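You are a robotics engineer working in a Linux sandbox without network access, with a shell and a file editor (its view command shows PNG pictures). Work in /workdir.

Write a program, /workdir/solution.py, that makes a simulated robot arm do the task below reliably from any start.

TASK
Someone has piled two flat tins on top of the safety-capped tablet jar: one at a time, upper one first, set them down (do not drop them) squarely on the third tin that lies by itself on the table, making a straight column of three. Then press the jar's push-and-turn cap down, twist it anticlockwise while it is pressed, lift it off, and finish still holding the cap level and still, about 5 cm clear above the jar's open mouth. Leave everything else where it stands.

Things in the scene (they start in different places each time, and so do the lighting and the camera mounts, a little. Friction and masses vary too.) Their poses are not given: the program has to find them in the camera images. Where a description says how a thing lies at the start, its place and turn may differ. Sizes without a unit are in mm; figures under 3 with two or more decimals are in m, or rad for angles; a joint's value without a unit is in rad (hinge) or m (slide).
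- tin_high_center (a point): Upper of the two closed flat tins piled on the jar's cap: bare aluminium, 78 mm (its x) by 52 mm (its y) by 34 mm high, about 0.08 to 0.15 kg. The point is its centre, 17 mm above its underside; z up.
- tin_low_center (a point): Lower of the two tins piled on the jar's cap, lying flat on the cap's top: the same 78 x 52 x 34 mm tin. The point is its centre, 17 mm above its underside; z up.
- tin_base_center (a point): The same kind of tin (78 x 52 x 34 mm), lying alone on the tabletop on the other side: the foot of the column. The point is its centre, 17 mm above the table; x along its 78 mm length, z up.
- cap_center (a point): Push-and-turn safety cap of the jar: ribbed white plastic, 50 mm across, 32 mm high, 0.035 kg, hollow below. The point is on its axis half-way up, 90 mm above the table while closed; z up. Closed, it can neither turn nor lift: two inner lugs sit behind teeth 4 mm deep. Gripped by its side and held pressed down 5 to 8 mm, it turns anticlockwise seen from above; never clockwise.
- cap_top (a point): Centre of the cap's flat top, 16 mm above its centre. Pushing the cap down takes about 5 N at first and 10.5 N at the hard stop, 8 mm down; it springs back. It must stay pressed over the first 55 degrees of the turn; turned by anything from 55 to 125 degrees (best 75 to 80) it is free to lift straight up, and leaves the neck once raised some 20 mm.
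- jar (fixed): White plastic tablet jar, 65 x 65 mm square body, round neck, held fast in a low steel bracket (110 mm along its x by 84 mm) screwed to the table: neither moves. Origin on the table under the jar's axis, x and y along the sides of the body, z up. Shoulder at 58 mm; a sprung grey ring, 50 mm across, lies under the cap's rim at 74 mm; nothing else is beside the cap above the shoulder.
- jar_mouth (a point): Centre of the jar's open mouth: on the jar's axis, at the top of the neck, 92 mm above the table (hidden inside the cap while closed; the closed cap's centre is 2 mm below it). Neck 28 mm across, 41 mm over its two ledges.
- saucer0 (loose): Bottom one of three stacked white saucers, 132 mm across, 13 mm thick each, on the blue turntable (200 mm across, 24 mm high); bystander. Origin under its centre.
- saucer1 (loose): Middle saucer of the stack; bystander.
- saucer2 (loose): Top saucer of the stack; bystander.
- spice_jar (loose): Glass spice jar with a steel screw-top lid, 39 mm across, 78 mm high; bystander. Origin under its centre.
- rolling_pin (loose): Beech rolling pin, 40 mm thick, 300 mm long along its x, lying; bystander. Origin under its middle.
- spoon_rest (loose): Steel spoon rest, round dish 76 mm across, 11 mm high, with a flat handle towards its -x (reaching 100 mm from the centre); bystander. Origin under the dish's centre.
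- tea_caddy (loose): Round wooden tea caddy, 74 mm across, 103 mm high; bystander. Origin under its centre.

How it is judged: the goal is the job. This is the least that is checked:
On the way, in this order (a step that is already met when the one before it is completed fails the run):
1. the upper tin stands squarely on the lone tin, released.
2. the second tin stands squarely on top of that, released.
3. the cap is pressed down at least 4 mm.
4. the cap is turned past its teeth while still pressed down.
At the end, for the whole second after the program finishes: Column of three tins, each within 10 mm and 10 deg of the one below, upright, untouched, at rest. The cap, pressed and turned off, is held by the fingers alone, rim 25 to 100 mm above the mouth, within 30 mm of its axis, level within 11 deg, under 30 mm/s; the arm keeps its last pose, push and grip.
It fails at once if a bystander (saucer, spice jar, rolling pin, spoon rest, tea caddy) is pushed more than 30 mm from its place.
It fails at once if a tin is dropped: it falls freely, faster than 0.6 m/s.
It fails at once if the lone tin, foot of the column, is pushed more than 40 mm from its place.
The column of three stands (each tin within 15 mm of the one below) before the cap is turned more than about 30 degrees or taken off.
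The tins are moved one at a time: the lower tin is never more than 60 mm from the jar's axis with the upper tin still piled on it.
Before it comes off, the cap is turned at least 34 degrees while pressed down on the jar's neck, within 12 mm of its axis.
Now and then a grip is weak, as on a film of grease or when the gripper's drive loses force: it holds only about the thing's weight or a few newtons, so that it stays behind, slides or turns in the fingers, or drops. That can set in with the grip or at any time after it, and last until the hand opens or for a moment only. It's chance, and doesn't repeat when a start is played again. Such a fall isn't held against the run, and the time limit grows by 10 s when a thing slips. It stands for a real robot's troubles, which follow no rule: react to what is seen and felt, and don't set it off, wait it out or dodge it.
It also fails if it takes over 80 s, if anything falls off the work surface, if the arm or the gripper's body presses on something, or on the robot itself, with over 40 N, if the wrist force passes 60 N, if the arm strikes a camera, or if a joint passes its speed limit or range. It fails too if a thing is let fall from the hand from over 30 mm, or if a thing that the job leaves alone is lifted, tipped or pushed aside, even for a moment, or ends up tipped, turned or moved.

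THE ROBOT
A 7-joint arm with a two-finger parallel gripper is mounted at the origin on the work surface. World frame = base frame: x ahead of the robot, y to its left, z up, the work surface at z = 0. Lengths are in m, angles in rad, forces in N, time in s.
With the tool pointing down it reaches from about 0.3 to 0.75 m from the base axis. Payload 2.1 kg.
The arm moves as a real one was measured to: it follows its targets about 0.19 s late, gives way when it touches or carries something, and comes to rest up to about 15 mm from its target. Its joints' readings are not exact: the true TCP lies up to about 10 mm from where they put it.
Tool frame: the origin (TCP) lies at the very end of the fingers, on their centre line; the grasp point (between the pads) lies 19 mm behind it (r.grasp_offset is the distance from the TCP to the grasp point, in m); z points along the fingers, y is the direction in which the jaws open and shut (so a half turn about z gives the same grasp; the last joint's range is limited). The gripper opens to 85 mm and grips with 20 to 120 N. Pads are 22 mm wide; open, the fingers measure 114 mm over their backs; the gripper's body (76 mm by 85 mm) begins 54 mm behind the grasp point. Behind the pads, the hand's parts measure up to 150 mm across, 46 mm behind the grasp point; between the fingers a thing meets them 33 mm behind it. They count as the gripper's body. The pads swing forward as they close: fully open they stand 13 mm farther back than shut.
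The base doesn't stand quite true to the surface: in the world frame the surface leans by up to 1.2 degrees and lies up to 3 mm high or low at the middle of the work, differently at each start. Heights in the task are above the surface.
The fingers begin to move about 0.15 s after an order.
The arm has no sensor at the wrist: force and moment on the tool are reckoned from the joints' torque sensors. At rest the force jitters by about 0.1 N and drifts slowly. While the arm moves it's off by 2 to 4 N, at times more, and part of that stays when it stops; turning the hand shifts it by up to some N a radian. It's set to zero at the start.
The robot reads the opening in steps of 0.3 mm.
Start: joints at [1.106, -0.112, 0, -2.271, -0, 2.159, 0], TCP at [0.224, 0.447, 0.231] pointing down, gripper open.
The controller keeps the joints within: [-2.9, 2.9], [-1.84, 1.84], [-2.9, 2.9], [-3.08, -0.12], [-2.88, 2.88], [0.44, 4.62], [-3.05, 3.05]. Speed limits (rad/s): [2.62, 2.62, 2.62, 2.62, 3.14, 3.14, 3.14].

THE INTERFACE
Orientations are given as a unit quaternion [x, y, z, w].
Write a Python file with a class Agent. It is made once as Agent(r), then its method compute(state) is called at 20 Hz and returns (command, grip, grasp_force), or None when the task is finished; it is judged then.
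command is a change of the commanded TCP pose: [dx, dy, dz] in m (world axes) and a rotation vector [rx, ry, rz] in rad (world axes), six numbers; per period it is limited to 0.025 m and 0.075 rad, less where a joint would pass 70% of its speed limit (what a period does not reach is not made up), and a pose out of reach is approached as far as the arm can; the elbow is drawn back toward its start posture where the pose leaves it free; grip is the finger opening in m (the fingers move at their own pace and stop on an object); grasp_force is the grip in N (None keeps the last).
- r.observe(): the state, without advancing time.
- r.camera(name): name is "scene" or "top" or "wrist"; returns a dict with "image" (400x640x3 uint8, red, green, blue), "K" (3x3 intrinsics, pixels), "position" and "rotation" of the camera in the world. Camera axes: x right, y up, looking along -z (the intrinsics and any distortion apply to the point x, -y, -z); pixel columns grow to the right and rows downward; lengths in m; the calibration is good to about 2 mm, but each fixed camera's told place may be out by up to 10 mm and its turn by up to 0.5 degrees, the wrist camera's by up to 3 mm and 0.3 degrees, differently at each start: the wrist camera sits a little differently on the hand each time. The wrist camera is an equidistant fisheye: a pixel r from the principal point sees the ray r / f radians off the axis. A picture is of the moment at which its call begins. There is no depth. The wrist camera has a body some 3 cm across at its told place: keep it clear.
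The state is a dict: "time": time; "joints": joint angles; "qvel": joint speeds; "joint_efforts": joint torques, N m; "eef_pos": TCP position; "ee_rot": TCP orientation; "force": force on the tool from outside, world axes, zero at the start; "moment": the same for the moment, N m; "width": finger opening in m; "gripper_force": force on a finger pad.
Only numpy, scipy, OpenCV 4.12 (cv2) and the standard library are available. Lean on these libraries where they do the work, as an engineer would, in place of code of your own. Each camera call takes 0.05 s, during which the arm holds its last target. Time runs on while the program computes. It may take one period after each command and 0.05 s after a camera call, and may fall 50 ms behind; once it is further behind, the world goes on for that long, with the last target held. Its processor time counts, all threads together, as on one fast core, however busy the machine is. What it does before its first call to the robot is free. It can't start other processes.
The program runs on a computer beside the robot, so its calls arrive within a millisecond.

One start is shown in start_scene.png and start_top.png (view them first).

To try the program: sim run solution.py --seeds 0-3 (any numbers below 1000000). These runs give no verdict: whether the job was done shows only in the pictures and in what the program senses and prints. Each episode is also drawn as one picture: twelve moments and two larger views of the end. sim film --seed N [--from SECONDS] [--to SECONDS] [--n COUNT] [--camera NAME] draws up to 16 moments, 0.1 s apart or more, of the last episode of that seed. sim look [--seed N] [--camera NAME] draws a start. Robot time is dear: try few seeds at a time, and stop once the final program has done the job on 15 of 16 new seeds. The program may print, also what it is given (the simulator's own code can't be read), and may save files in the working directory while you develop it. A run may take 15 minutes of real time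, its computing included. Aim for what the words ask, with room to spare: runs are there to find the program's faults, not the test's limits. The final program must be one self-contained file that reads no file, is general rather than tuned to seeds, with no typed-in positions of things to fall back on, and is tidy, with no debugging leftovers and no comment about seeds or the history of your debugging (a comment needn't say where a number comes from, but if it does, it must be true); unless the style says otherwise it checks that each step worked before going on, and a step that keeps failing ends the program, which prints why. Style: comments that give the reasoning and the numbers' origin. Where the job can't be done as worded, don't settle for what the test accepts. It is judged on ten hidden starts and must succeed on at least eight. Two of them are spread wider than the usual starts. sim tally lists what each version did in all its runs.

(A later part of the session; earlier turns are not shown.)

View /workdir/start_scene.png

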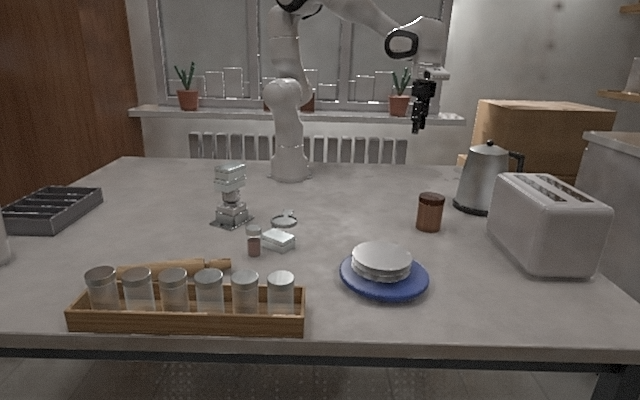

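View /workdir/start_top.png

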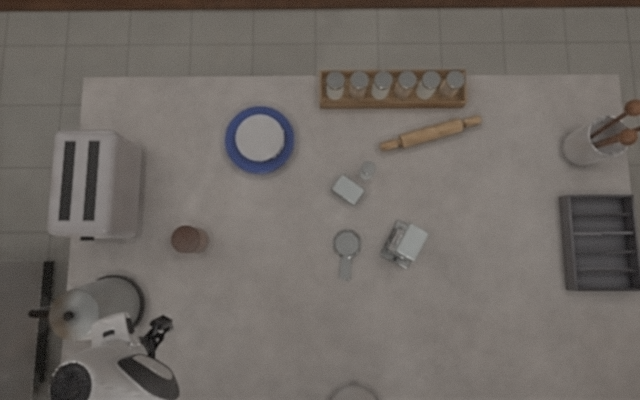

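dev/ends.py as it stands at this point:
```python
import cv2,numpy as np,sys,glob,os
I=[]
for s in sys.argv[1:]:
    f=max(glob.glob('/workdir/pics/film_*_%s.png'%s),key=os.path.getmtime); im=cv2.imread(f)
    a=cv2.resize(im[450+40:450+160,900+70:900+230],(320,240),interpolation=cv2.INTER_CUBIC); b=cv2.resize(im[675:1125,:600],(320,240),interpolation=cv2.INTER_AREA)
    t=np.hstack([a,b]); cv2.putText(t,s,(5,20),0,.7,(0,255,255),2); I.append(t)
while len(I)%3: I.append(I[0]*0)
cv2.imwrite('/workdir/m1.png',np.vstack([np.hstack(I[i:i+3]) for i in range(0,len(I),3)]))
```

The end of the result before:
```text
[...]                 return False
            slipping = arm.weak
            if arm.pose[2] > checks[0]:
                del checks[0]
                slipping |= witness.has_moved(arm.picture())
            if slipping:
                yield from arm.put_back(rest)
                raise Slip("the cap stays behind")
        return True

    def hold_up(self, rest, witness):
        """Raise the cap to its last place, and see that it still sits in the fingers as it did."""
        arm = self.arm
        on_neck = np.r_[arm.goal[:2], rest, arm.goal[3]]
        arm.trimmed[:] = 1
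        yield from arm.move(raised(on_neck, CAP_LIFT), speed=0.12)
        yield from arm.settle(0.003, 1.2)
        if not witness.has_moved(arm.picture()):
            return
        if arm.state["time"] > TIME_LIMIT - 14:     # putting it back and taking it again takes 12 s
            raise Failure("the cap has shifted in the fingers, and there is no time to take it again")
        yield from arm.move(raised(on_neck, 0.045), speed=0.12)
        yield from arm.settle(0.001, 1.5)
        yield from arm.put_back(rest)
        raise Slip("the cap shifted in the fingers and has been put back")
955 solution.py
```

```bash
cd /workdir; md5sum solution.py; sim run solution.py --seeds 100-107 | grep -v picture; python3 dev/ends.py $(seq 100 107)
```

View /workdir/m1.png

```text
0210c46014f82fb8eb46a88509882796  solution.py
seed 100: ran (45.12 s, 0.82 s of it while the program computed)
  peaks (forces smoothed over 0.04 s; joint_speed as a share of its limit): {'wrist_N': 19.83, 'joint_speed': 0.46}
  printed:
     19.2 s  tin 2 is 1.8 mm and 0.6 deg from the one below
     32.3 s  tin 3 is 0.5 mm and 0.4 deg from the one below
     39.4 s  cap pressed 8.3 mm
     41.4 s  hand turned 76 deg
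     43.8 s  done: three tins stacked, the cap held above the jar
seed 101: ran (49.38 s, 1.12 s of it while the program computed)
  peaks (forces smoothed over 0.04 s; joint_speed as a share of its limit): {'wrist_N': 24.88, 'joint_speed': 0.44}
  printed:
     22.0 s  tin 2 is 3.1 mm and 0.1 deg from the one below
     35.9 s  tin 3 is 0.9 mm and 0.1 deg from the one below
     43.5 s  cap pressed 8.3 mm
     45.5 s  hand turned 77 deg
     48.1 s  done: three tins stacked, the cap held above the jar
seed 102: ran (45.33 s, 1.43 s of it while the program computed)
  peaks (forces smoothed over 0.04 s; joint_speed as a share of its limit): {'wrist_N': 16.26, 'joint_speed': 0.33}
  printed:
     19.7 s  tin 2 is 1.3 mm and 0.6 deg from the one below
     32.2 s  tin 3 is 1.9 mm and 0.2 deg from the one below
     39.3 s  cap pressed 8.4 mm
     41.3 s  hand turned 77 deg
     44.0 s  done: three tins stacked, the cap held above the jar
seed 103: ran (52.0 s, 1.3 s of it while the program computed)
  peaks (forces smoothed over 0.04 s; joint_speed as a share of its limit): {'wrist_N': 22.13, 'joint_speed': 0.37}
  printed:
     19.6 s  tin 2 is 3.5 mm and 0.1 deg from the one below
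     32.7 s  tin 3 is 3.1 mm and 0.2 deg from the one below
     38.9 s  trying again: the grip on the cap has gone weak
     46.1 s  cap pressed 8.3 mm
     48.1 s  hand turned 77 deg
     50.7 s  done: three tins stacked, the cap held above the jar
seed 104: ran (44.03 s, 1.57 s of it while the program computed)
  peaks (forces smoothed over 0.04 s; joint_speed as a share of its limit): {'wrist_N': 18.02, 'joint_speed': 0.5}
  printed:
     18.8 s  tin 2 is 1.9 mm and 0.1 deg from the one below
     31.7 s  tin 3 is 2.8 mm and 0.1 deg from the one below
     38.2 s  cap pressed 8.5 mm
     40.2 s  hand turned 77 deg
     42.7 s  done: three tins stacked, the cap held above the jar
seed 105: ran (49.77 s, 1.07 s of it while the program computed)
  peaks (forces smoothed over 0.04 s; joint_speed as a share of its limit): {'wrist_N': 18.41, 'joint_speed': 0.61}
  printed:
     19.3 s  tin 2 is 0.5 mm and 0.4 deg from the one below
     28.4 s  the tin has shifted in the fingers
     32.1 s  tin 3 is 2.1 mm and 0.6 deg from the one below
     37.8 s  trying again: the grip on the cap has gone weak
     44.0 s  cap pressed 8.4 mm
     46.0 s  hand turned 77 deg
     48.5 s  done: three tins stacked, the cap held above the jar
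seed 106: ran (43.93 s, 1.13 s of it while the program computed)
  peaks (forces smoothed over 0.04 s; joint_speed as a share of its limit): {'wrist_N': 18.97, 'joint_speed': 0.49}
  printed:
     18.7 s  tin 2 is 4.7 mm and 0.1 deg from the one below
     31.3 s  tin 3 is 3.1 mm and 1.0 deg from the one below
     38.1 s  cap pressed 8.5 mm
     40.1 s  hand turned 76 deg
     42.6 s  done: three tins stacked, the cap held above the jar
seed 107: ran (51.65 s, 1.1 s of it while the program computed)
  peaks (forces smoothed over 0.04 s; joint_speed as a share of its limit): {'wrist_N': 22.45, 'joint_speed': 0.63}
  printed:
     19.7 s  tin 2 is 2.7 mm and 0.6 deg from the one below
     32.5 s  tin 3 is 2.3 mm and 0.2 deg from the one below
     39.0 s  trying again: the fingers slide down the cap
     45.8 s  cap pressed 8.5 mm
     47.8 s  hand turned 77 deg
     50.4 s  done: three tins stacked, the cap held above the jar
8 run
```

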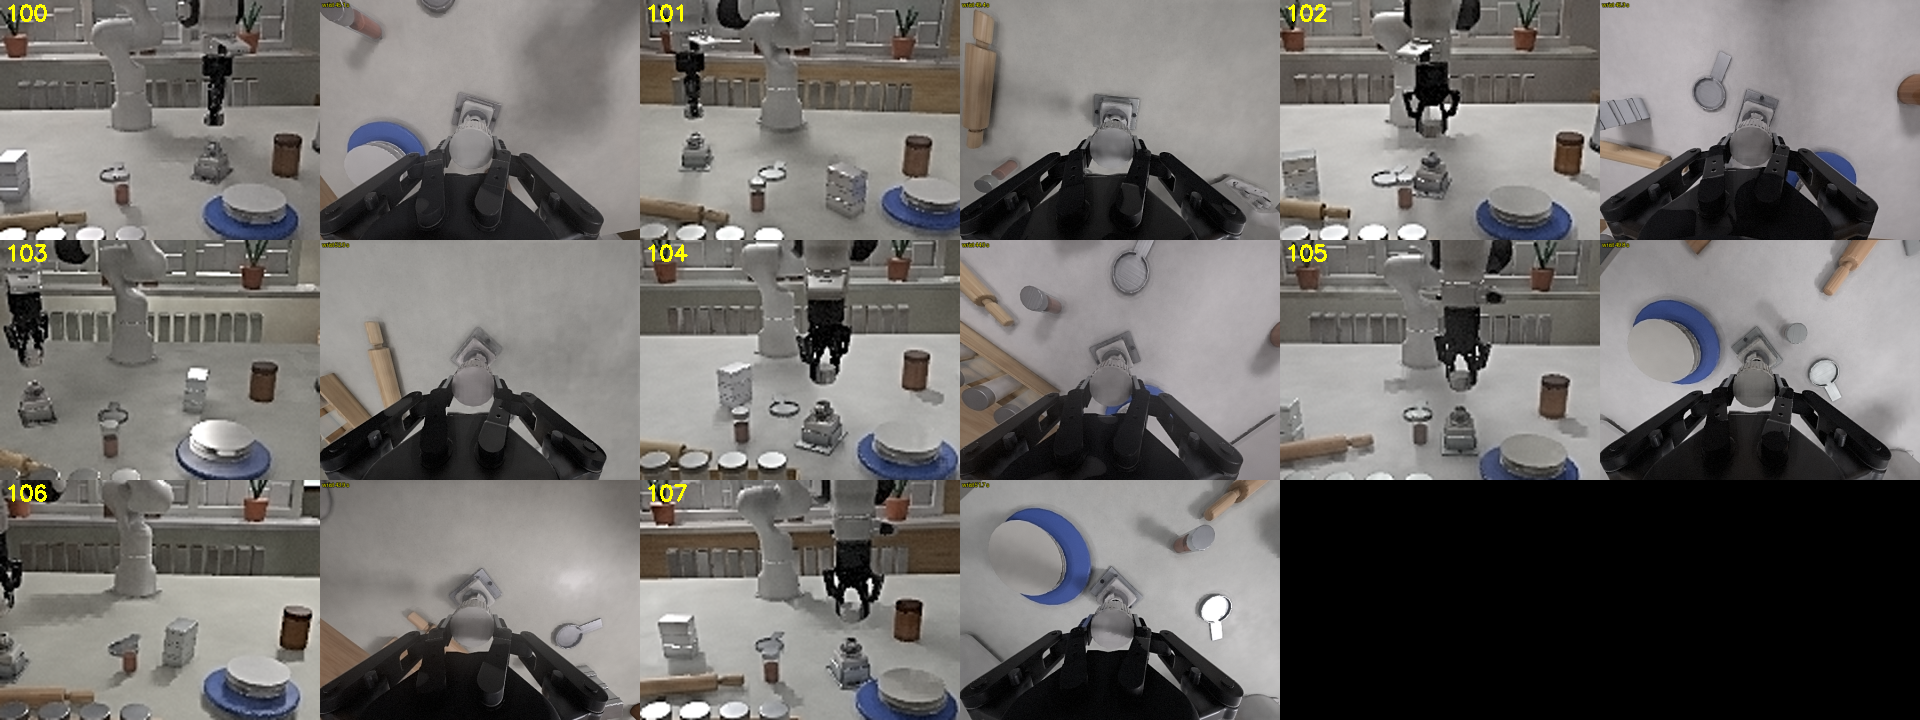

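```bash
cd /workdir; sim run solution.py --seeds 108-115 | grep -v picture; python3 dev/ends.py $(seq 108 115)
```

View /workdir/m1.png

```text
seed 108: ran (45.97 s, 0.92 s of it while the program computed)
  peaks (forces smoothed over 0.04 s; joint_speed as a share of its limit): {'wrist_N': 20.16, 'joint_speed': 0.33}
  printed:
     19.9 s  tin 2 is 1.7 mm and 0.5 deg from the one below
     33.0 s  tin 3 is 0.8 mm and 0.1 deg from the one below
     40.2 s  cap pressed 7.7 mm
     42.2 s  hand turned 77 deg
     44.7 s  done: three tins stacked, the cap held above the jar
seed 109: ran (43.16 s, 1.01 s of it while the program computed)
  peaks (forces smoothed over 0.04 s; joint_speed as a share of its limit): {'wrist_N': 22.94, 'joint_speed': 0.35}
  printed:
     18.9 s  tin 2 is 3.3 mm and 0.5 deg from the one below
     30.8 s  tin 3 is 2.4 mm and 0.5 deg from the one below
     37.4 s  cap pressed 8.1 mm
     39.4 s  hand turned 78 deg
     41.9 s  done: three tins stacked, the cap held above the jar
seed 110: ran (42.82 s, 1.07 s of it while the program computed)
  peaks (forces smoothed over 0.04 s; joint_speed as a share of its limit): {'wrist_N': 20.12, 'joint_speed': 0.33}
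  printed:
     18.6 s  tin 2 is 1.0 mm and 0.0 deg from the one below
     30.7 s  tin 3 is 2.9 mm and 0.1 deg from the one below
     37.1 s  cap pressed 8.4 mm
     39.1 s  hand turned 76 deg
     41.5 s  done: three tins stacked, the cap held above the jar
seed 111: ran (46.91 s, 1.11 s of it while the program computed)
  peaks (forces smoothed over 0.04 s; joint_speed as a share of its limit): {'wrist_N': 22.65, 'joint_speed': 0.35}
  printed:
     20.0 s  tin 2 is 1.9 mm and 0.4 deg from the one below
     33.4 s  tin 3 is 1.6 mm and 1.4 deg from the one below
     41.0 s  cap pressed 8.2 mm
     43.0 s  hand turned 76 deg
     45.6 s  done: three tins stacked, the cap held above the jar
seed 112: ran (44.05 s, 1.05 s of it while the program computed)
  peaks (forces smoothed over 0.04 s; joint_speed as a share of its limit): {'wrist_N': 18.11, 'joint_speed': 0.62}
  printed:
     19.2 s  tin 2 is 2.1 mm and 0.3 deg from the one below
     31.9 s  tin 3 is 1.2 mm and 0.2 deg from the one below
     38.3 s  cap pressed 8.4 mm
     40.3 s  hand turned 77 deg
     42.8 s  done: three tins stacked, the cap held above the jar
seed 113: ran (43.78 s, 1.02 s of it while the program computed)
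  peaks (forces smoothed over 0.04 s; joint_speed as a share of its limit): {'wrist_N': 20.42, 'joint_speed': 0.35}
  printed:
     18.9 s  tin 2 is 1.8 mm and 0.1 deg from the one below
     31.5 s  tin 3 is 2.2 mm and 1.3 deg from the one below
     38.1 s  cap pressed 8.3 mm
     40.1 s  hand turned 76 deg
     42.5 s  done: three tins stacked, the cap held above the jar
seed 114: ran (43.52 s, 1.12 s of it while the program computed)
  peaks (forces smoothed over 0.04 s; joint_speed as a share of its limit): {'wrist_N': 22.5, 'joint_speed': 0.34}
  printed:
     18.3 s  tin 2 is 0.5 mm and 0.4 deg from the one below
     30.7 s  tin 3 is 1.3 mm and 0.1 deg from the one below
     37.7 s  cap pressed 8.4 mm
     39.7 s  hand turned 76 deg
     42.2 s  done: three tins stacked, the cap held above the jar
seed 115: ran (55.11 s, 1.06 s of it while the program computed)
  peaks (forces smoothed over 0.04 s; joint_speed as a share of its limit): {'wrist_N': 15.93, 'joint_speed': 0.6}
  printed:
     19.4 s  tin 2 is 6.6 mm and 0.4 deg from the one below
     29.4 s  tin 2 is 1.1 mm and 0.4 deg from the one below
     42.0 s  tin 3 is 4.6 mm and 0.6 deg from the one below
     49.2 s  cap pressed 8.3 mm
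     51.2 s  hand turned 76 deg
     53.8 s  done: three tins stacked, the cap held above the jar
8 run
```

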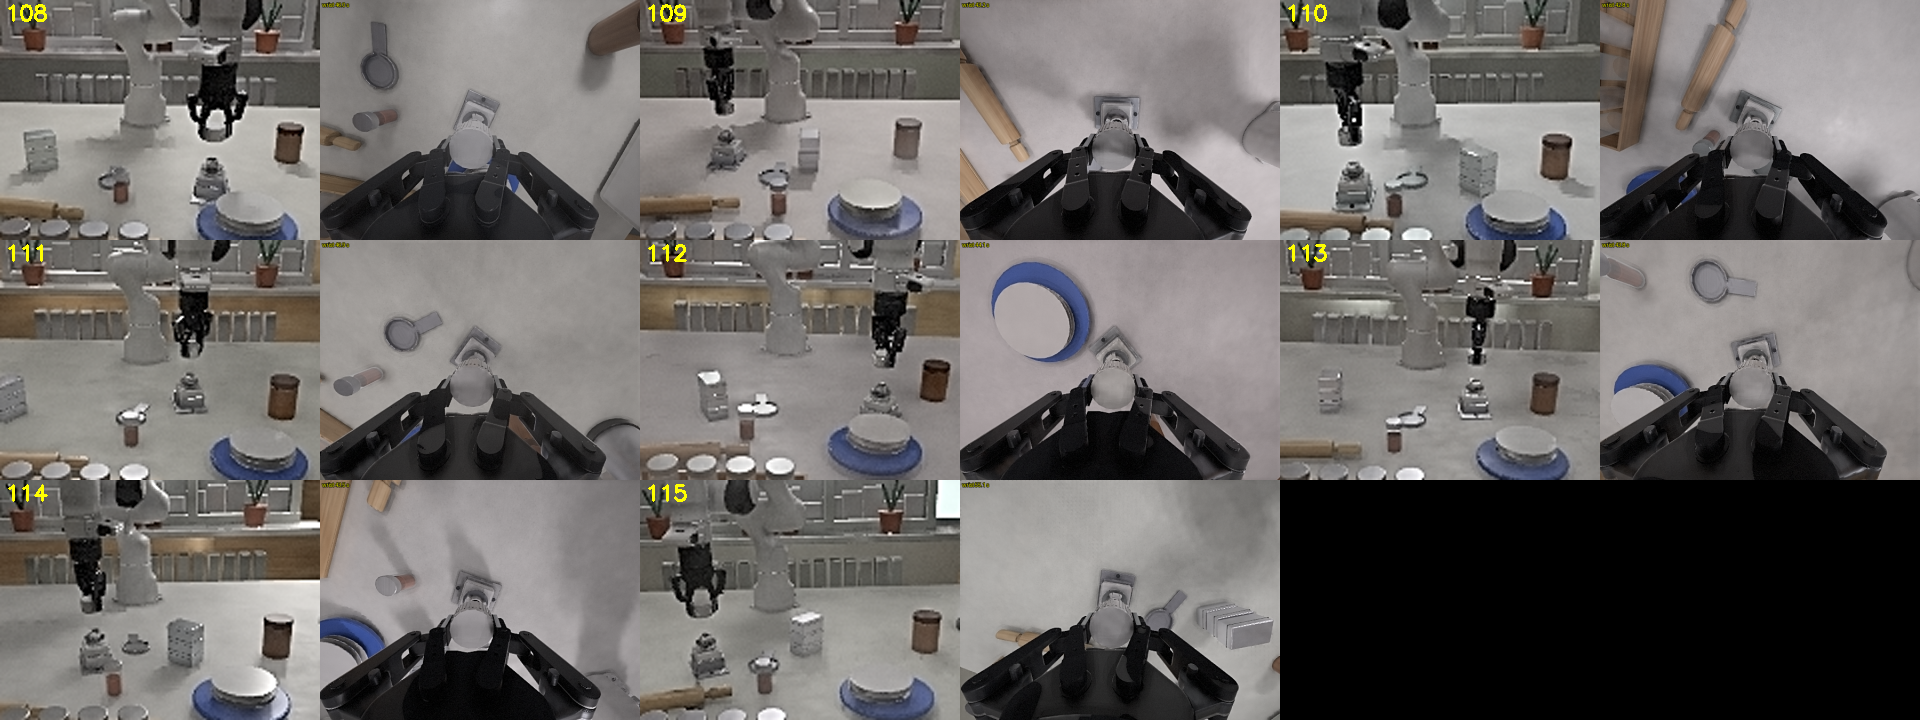

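```bash
cd /workdir; md5sum solution.py; grep -nE 'DEV|seed|open\(|pickle' solution.py; sim tally | tail -25
```

```text
0210c46014f82fb8eb46a88509882796  solution.py
version 1, dev/probe1.py: 1 runs, on seeds 0; peak wrist force 1 N, highest fall 0 mm, largest shift of a thing to be left alone 0 mm
version 2, dev/probe2.py: 10 runs, on seeds 1-10; peak wrist force 2 N, highest fall 0 mm, largest shift of a thing to be left alone 0 mm
version 3, dev/rec.py: 1 runs, on seeds 0; peak wrist force 20 N, highest fall 0 mm, largest shift of a thing to be left alone 0 mm
version 4, dev/rec.py: 3 runs, on seeds 7-9; peak wrist force 0 N, highest fall 0 mm, largest shift of a thing to be left alone 0 mm
version 5, dev/rec.py: 3 runs, on seeds 7-9; peak wrist force 24 N, highest fall 1 mm, largest shift of a thing to be left alone 0 mm
version 6, dev/rec.py: 3 runs, on seeds 7-9; peak wrist force 24 N, highest fall 119 mm, largest shift of a thing to be left alone 9 mm
version 7, dev/rec.py: 8 runs, on seeds 20-27; peak wrist force 24 N, highest fall 8 mm, largest shift of a thing to be left alone 2 mm
version 8, dev/rec.py: 4 runs, on seeds 8-9,21-22; peak wrist force 60 N, highest fall 95 mm, largest shift of a thing to be left alone 12 mm
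version 9, dev/rec.py: 3 runs, on seeds 8-9,21; peak wrist force 26 N, highest fall 34 mm, largest shift of a thing to be left alone 2 mm
version 10, solution.py as it stands: 16 runs, on seeds 100-115; peak wrist force 25 N, highest fall 0 mm, largest shift of a thing to be left alone 0 mm
```

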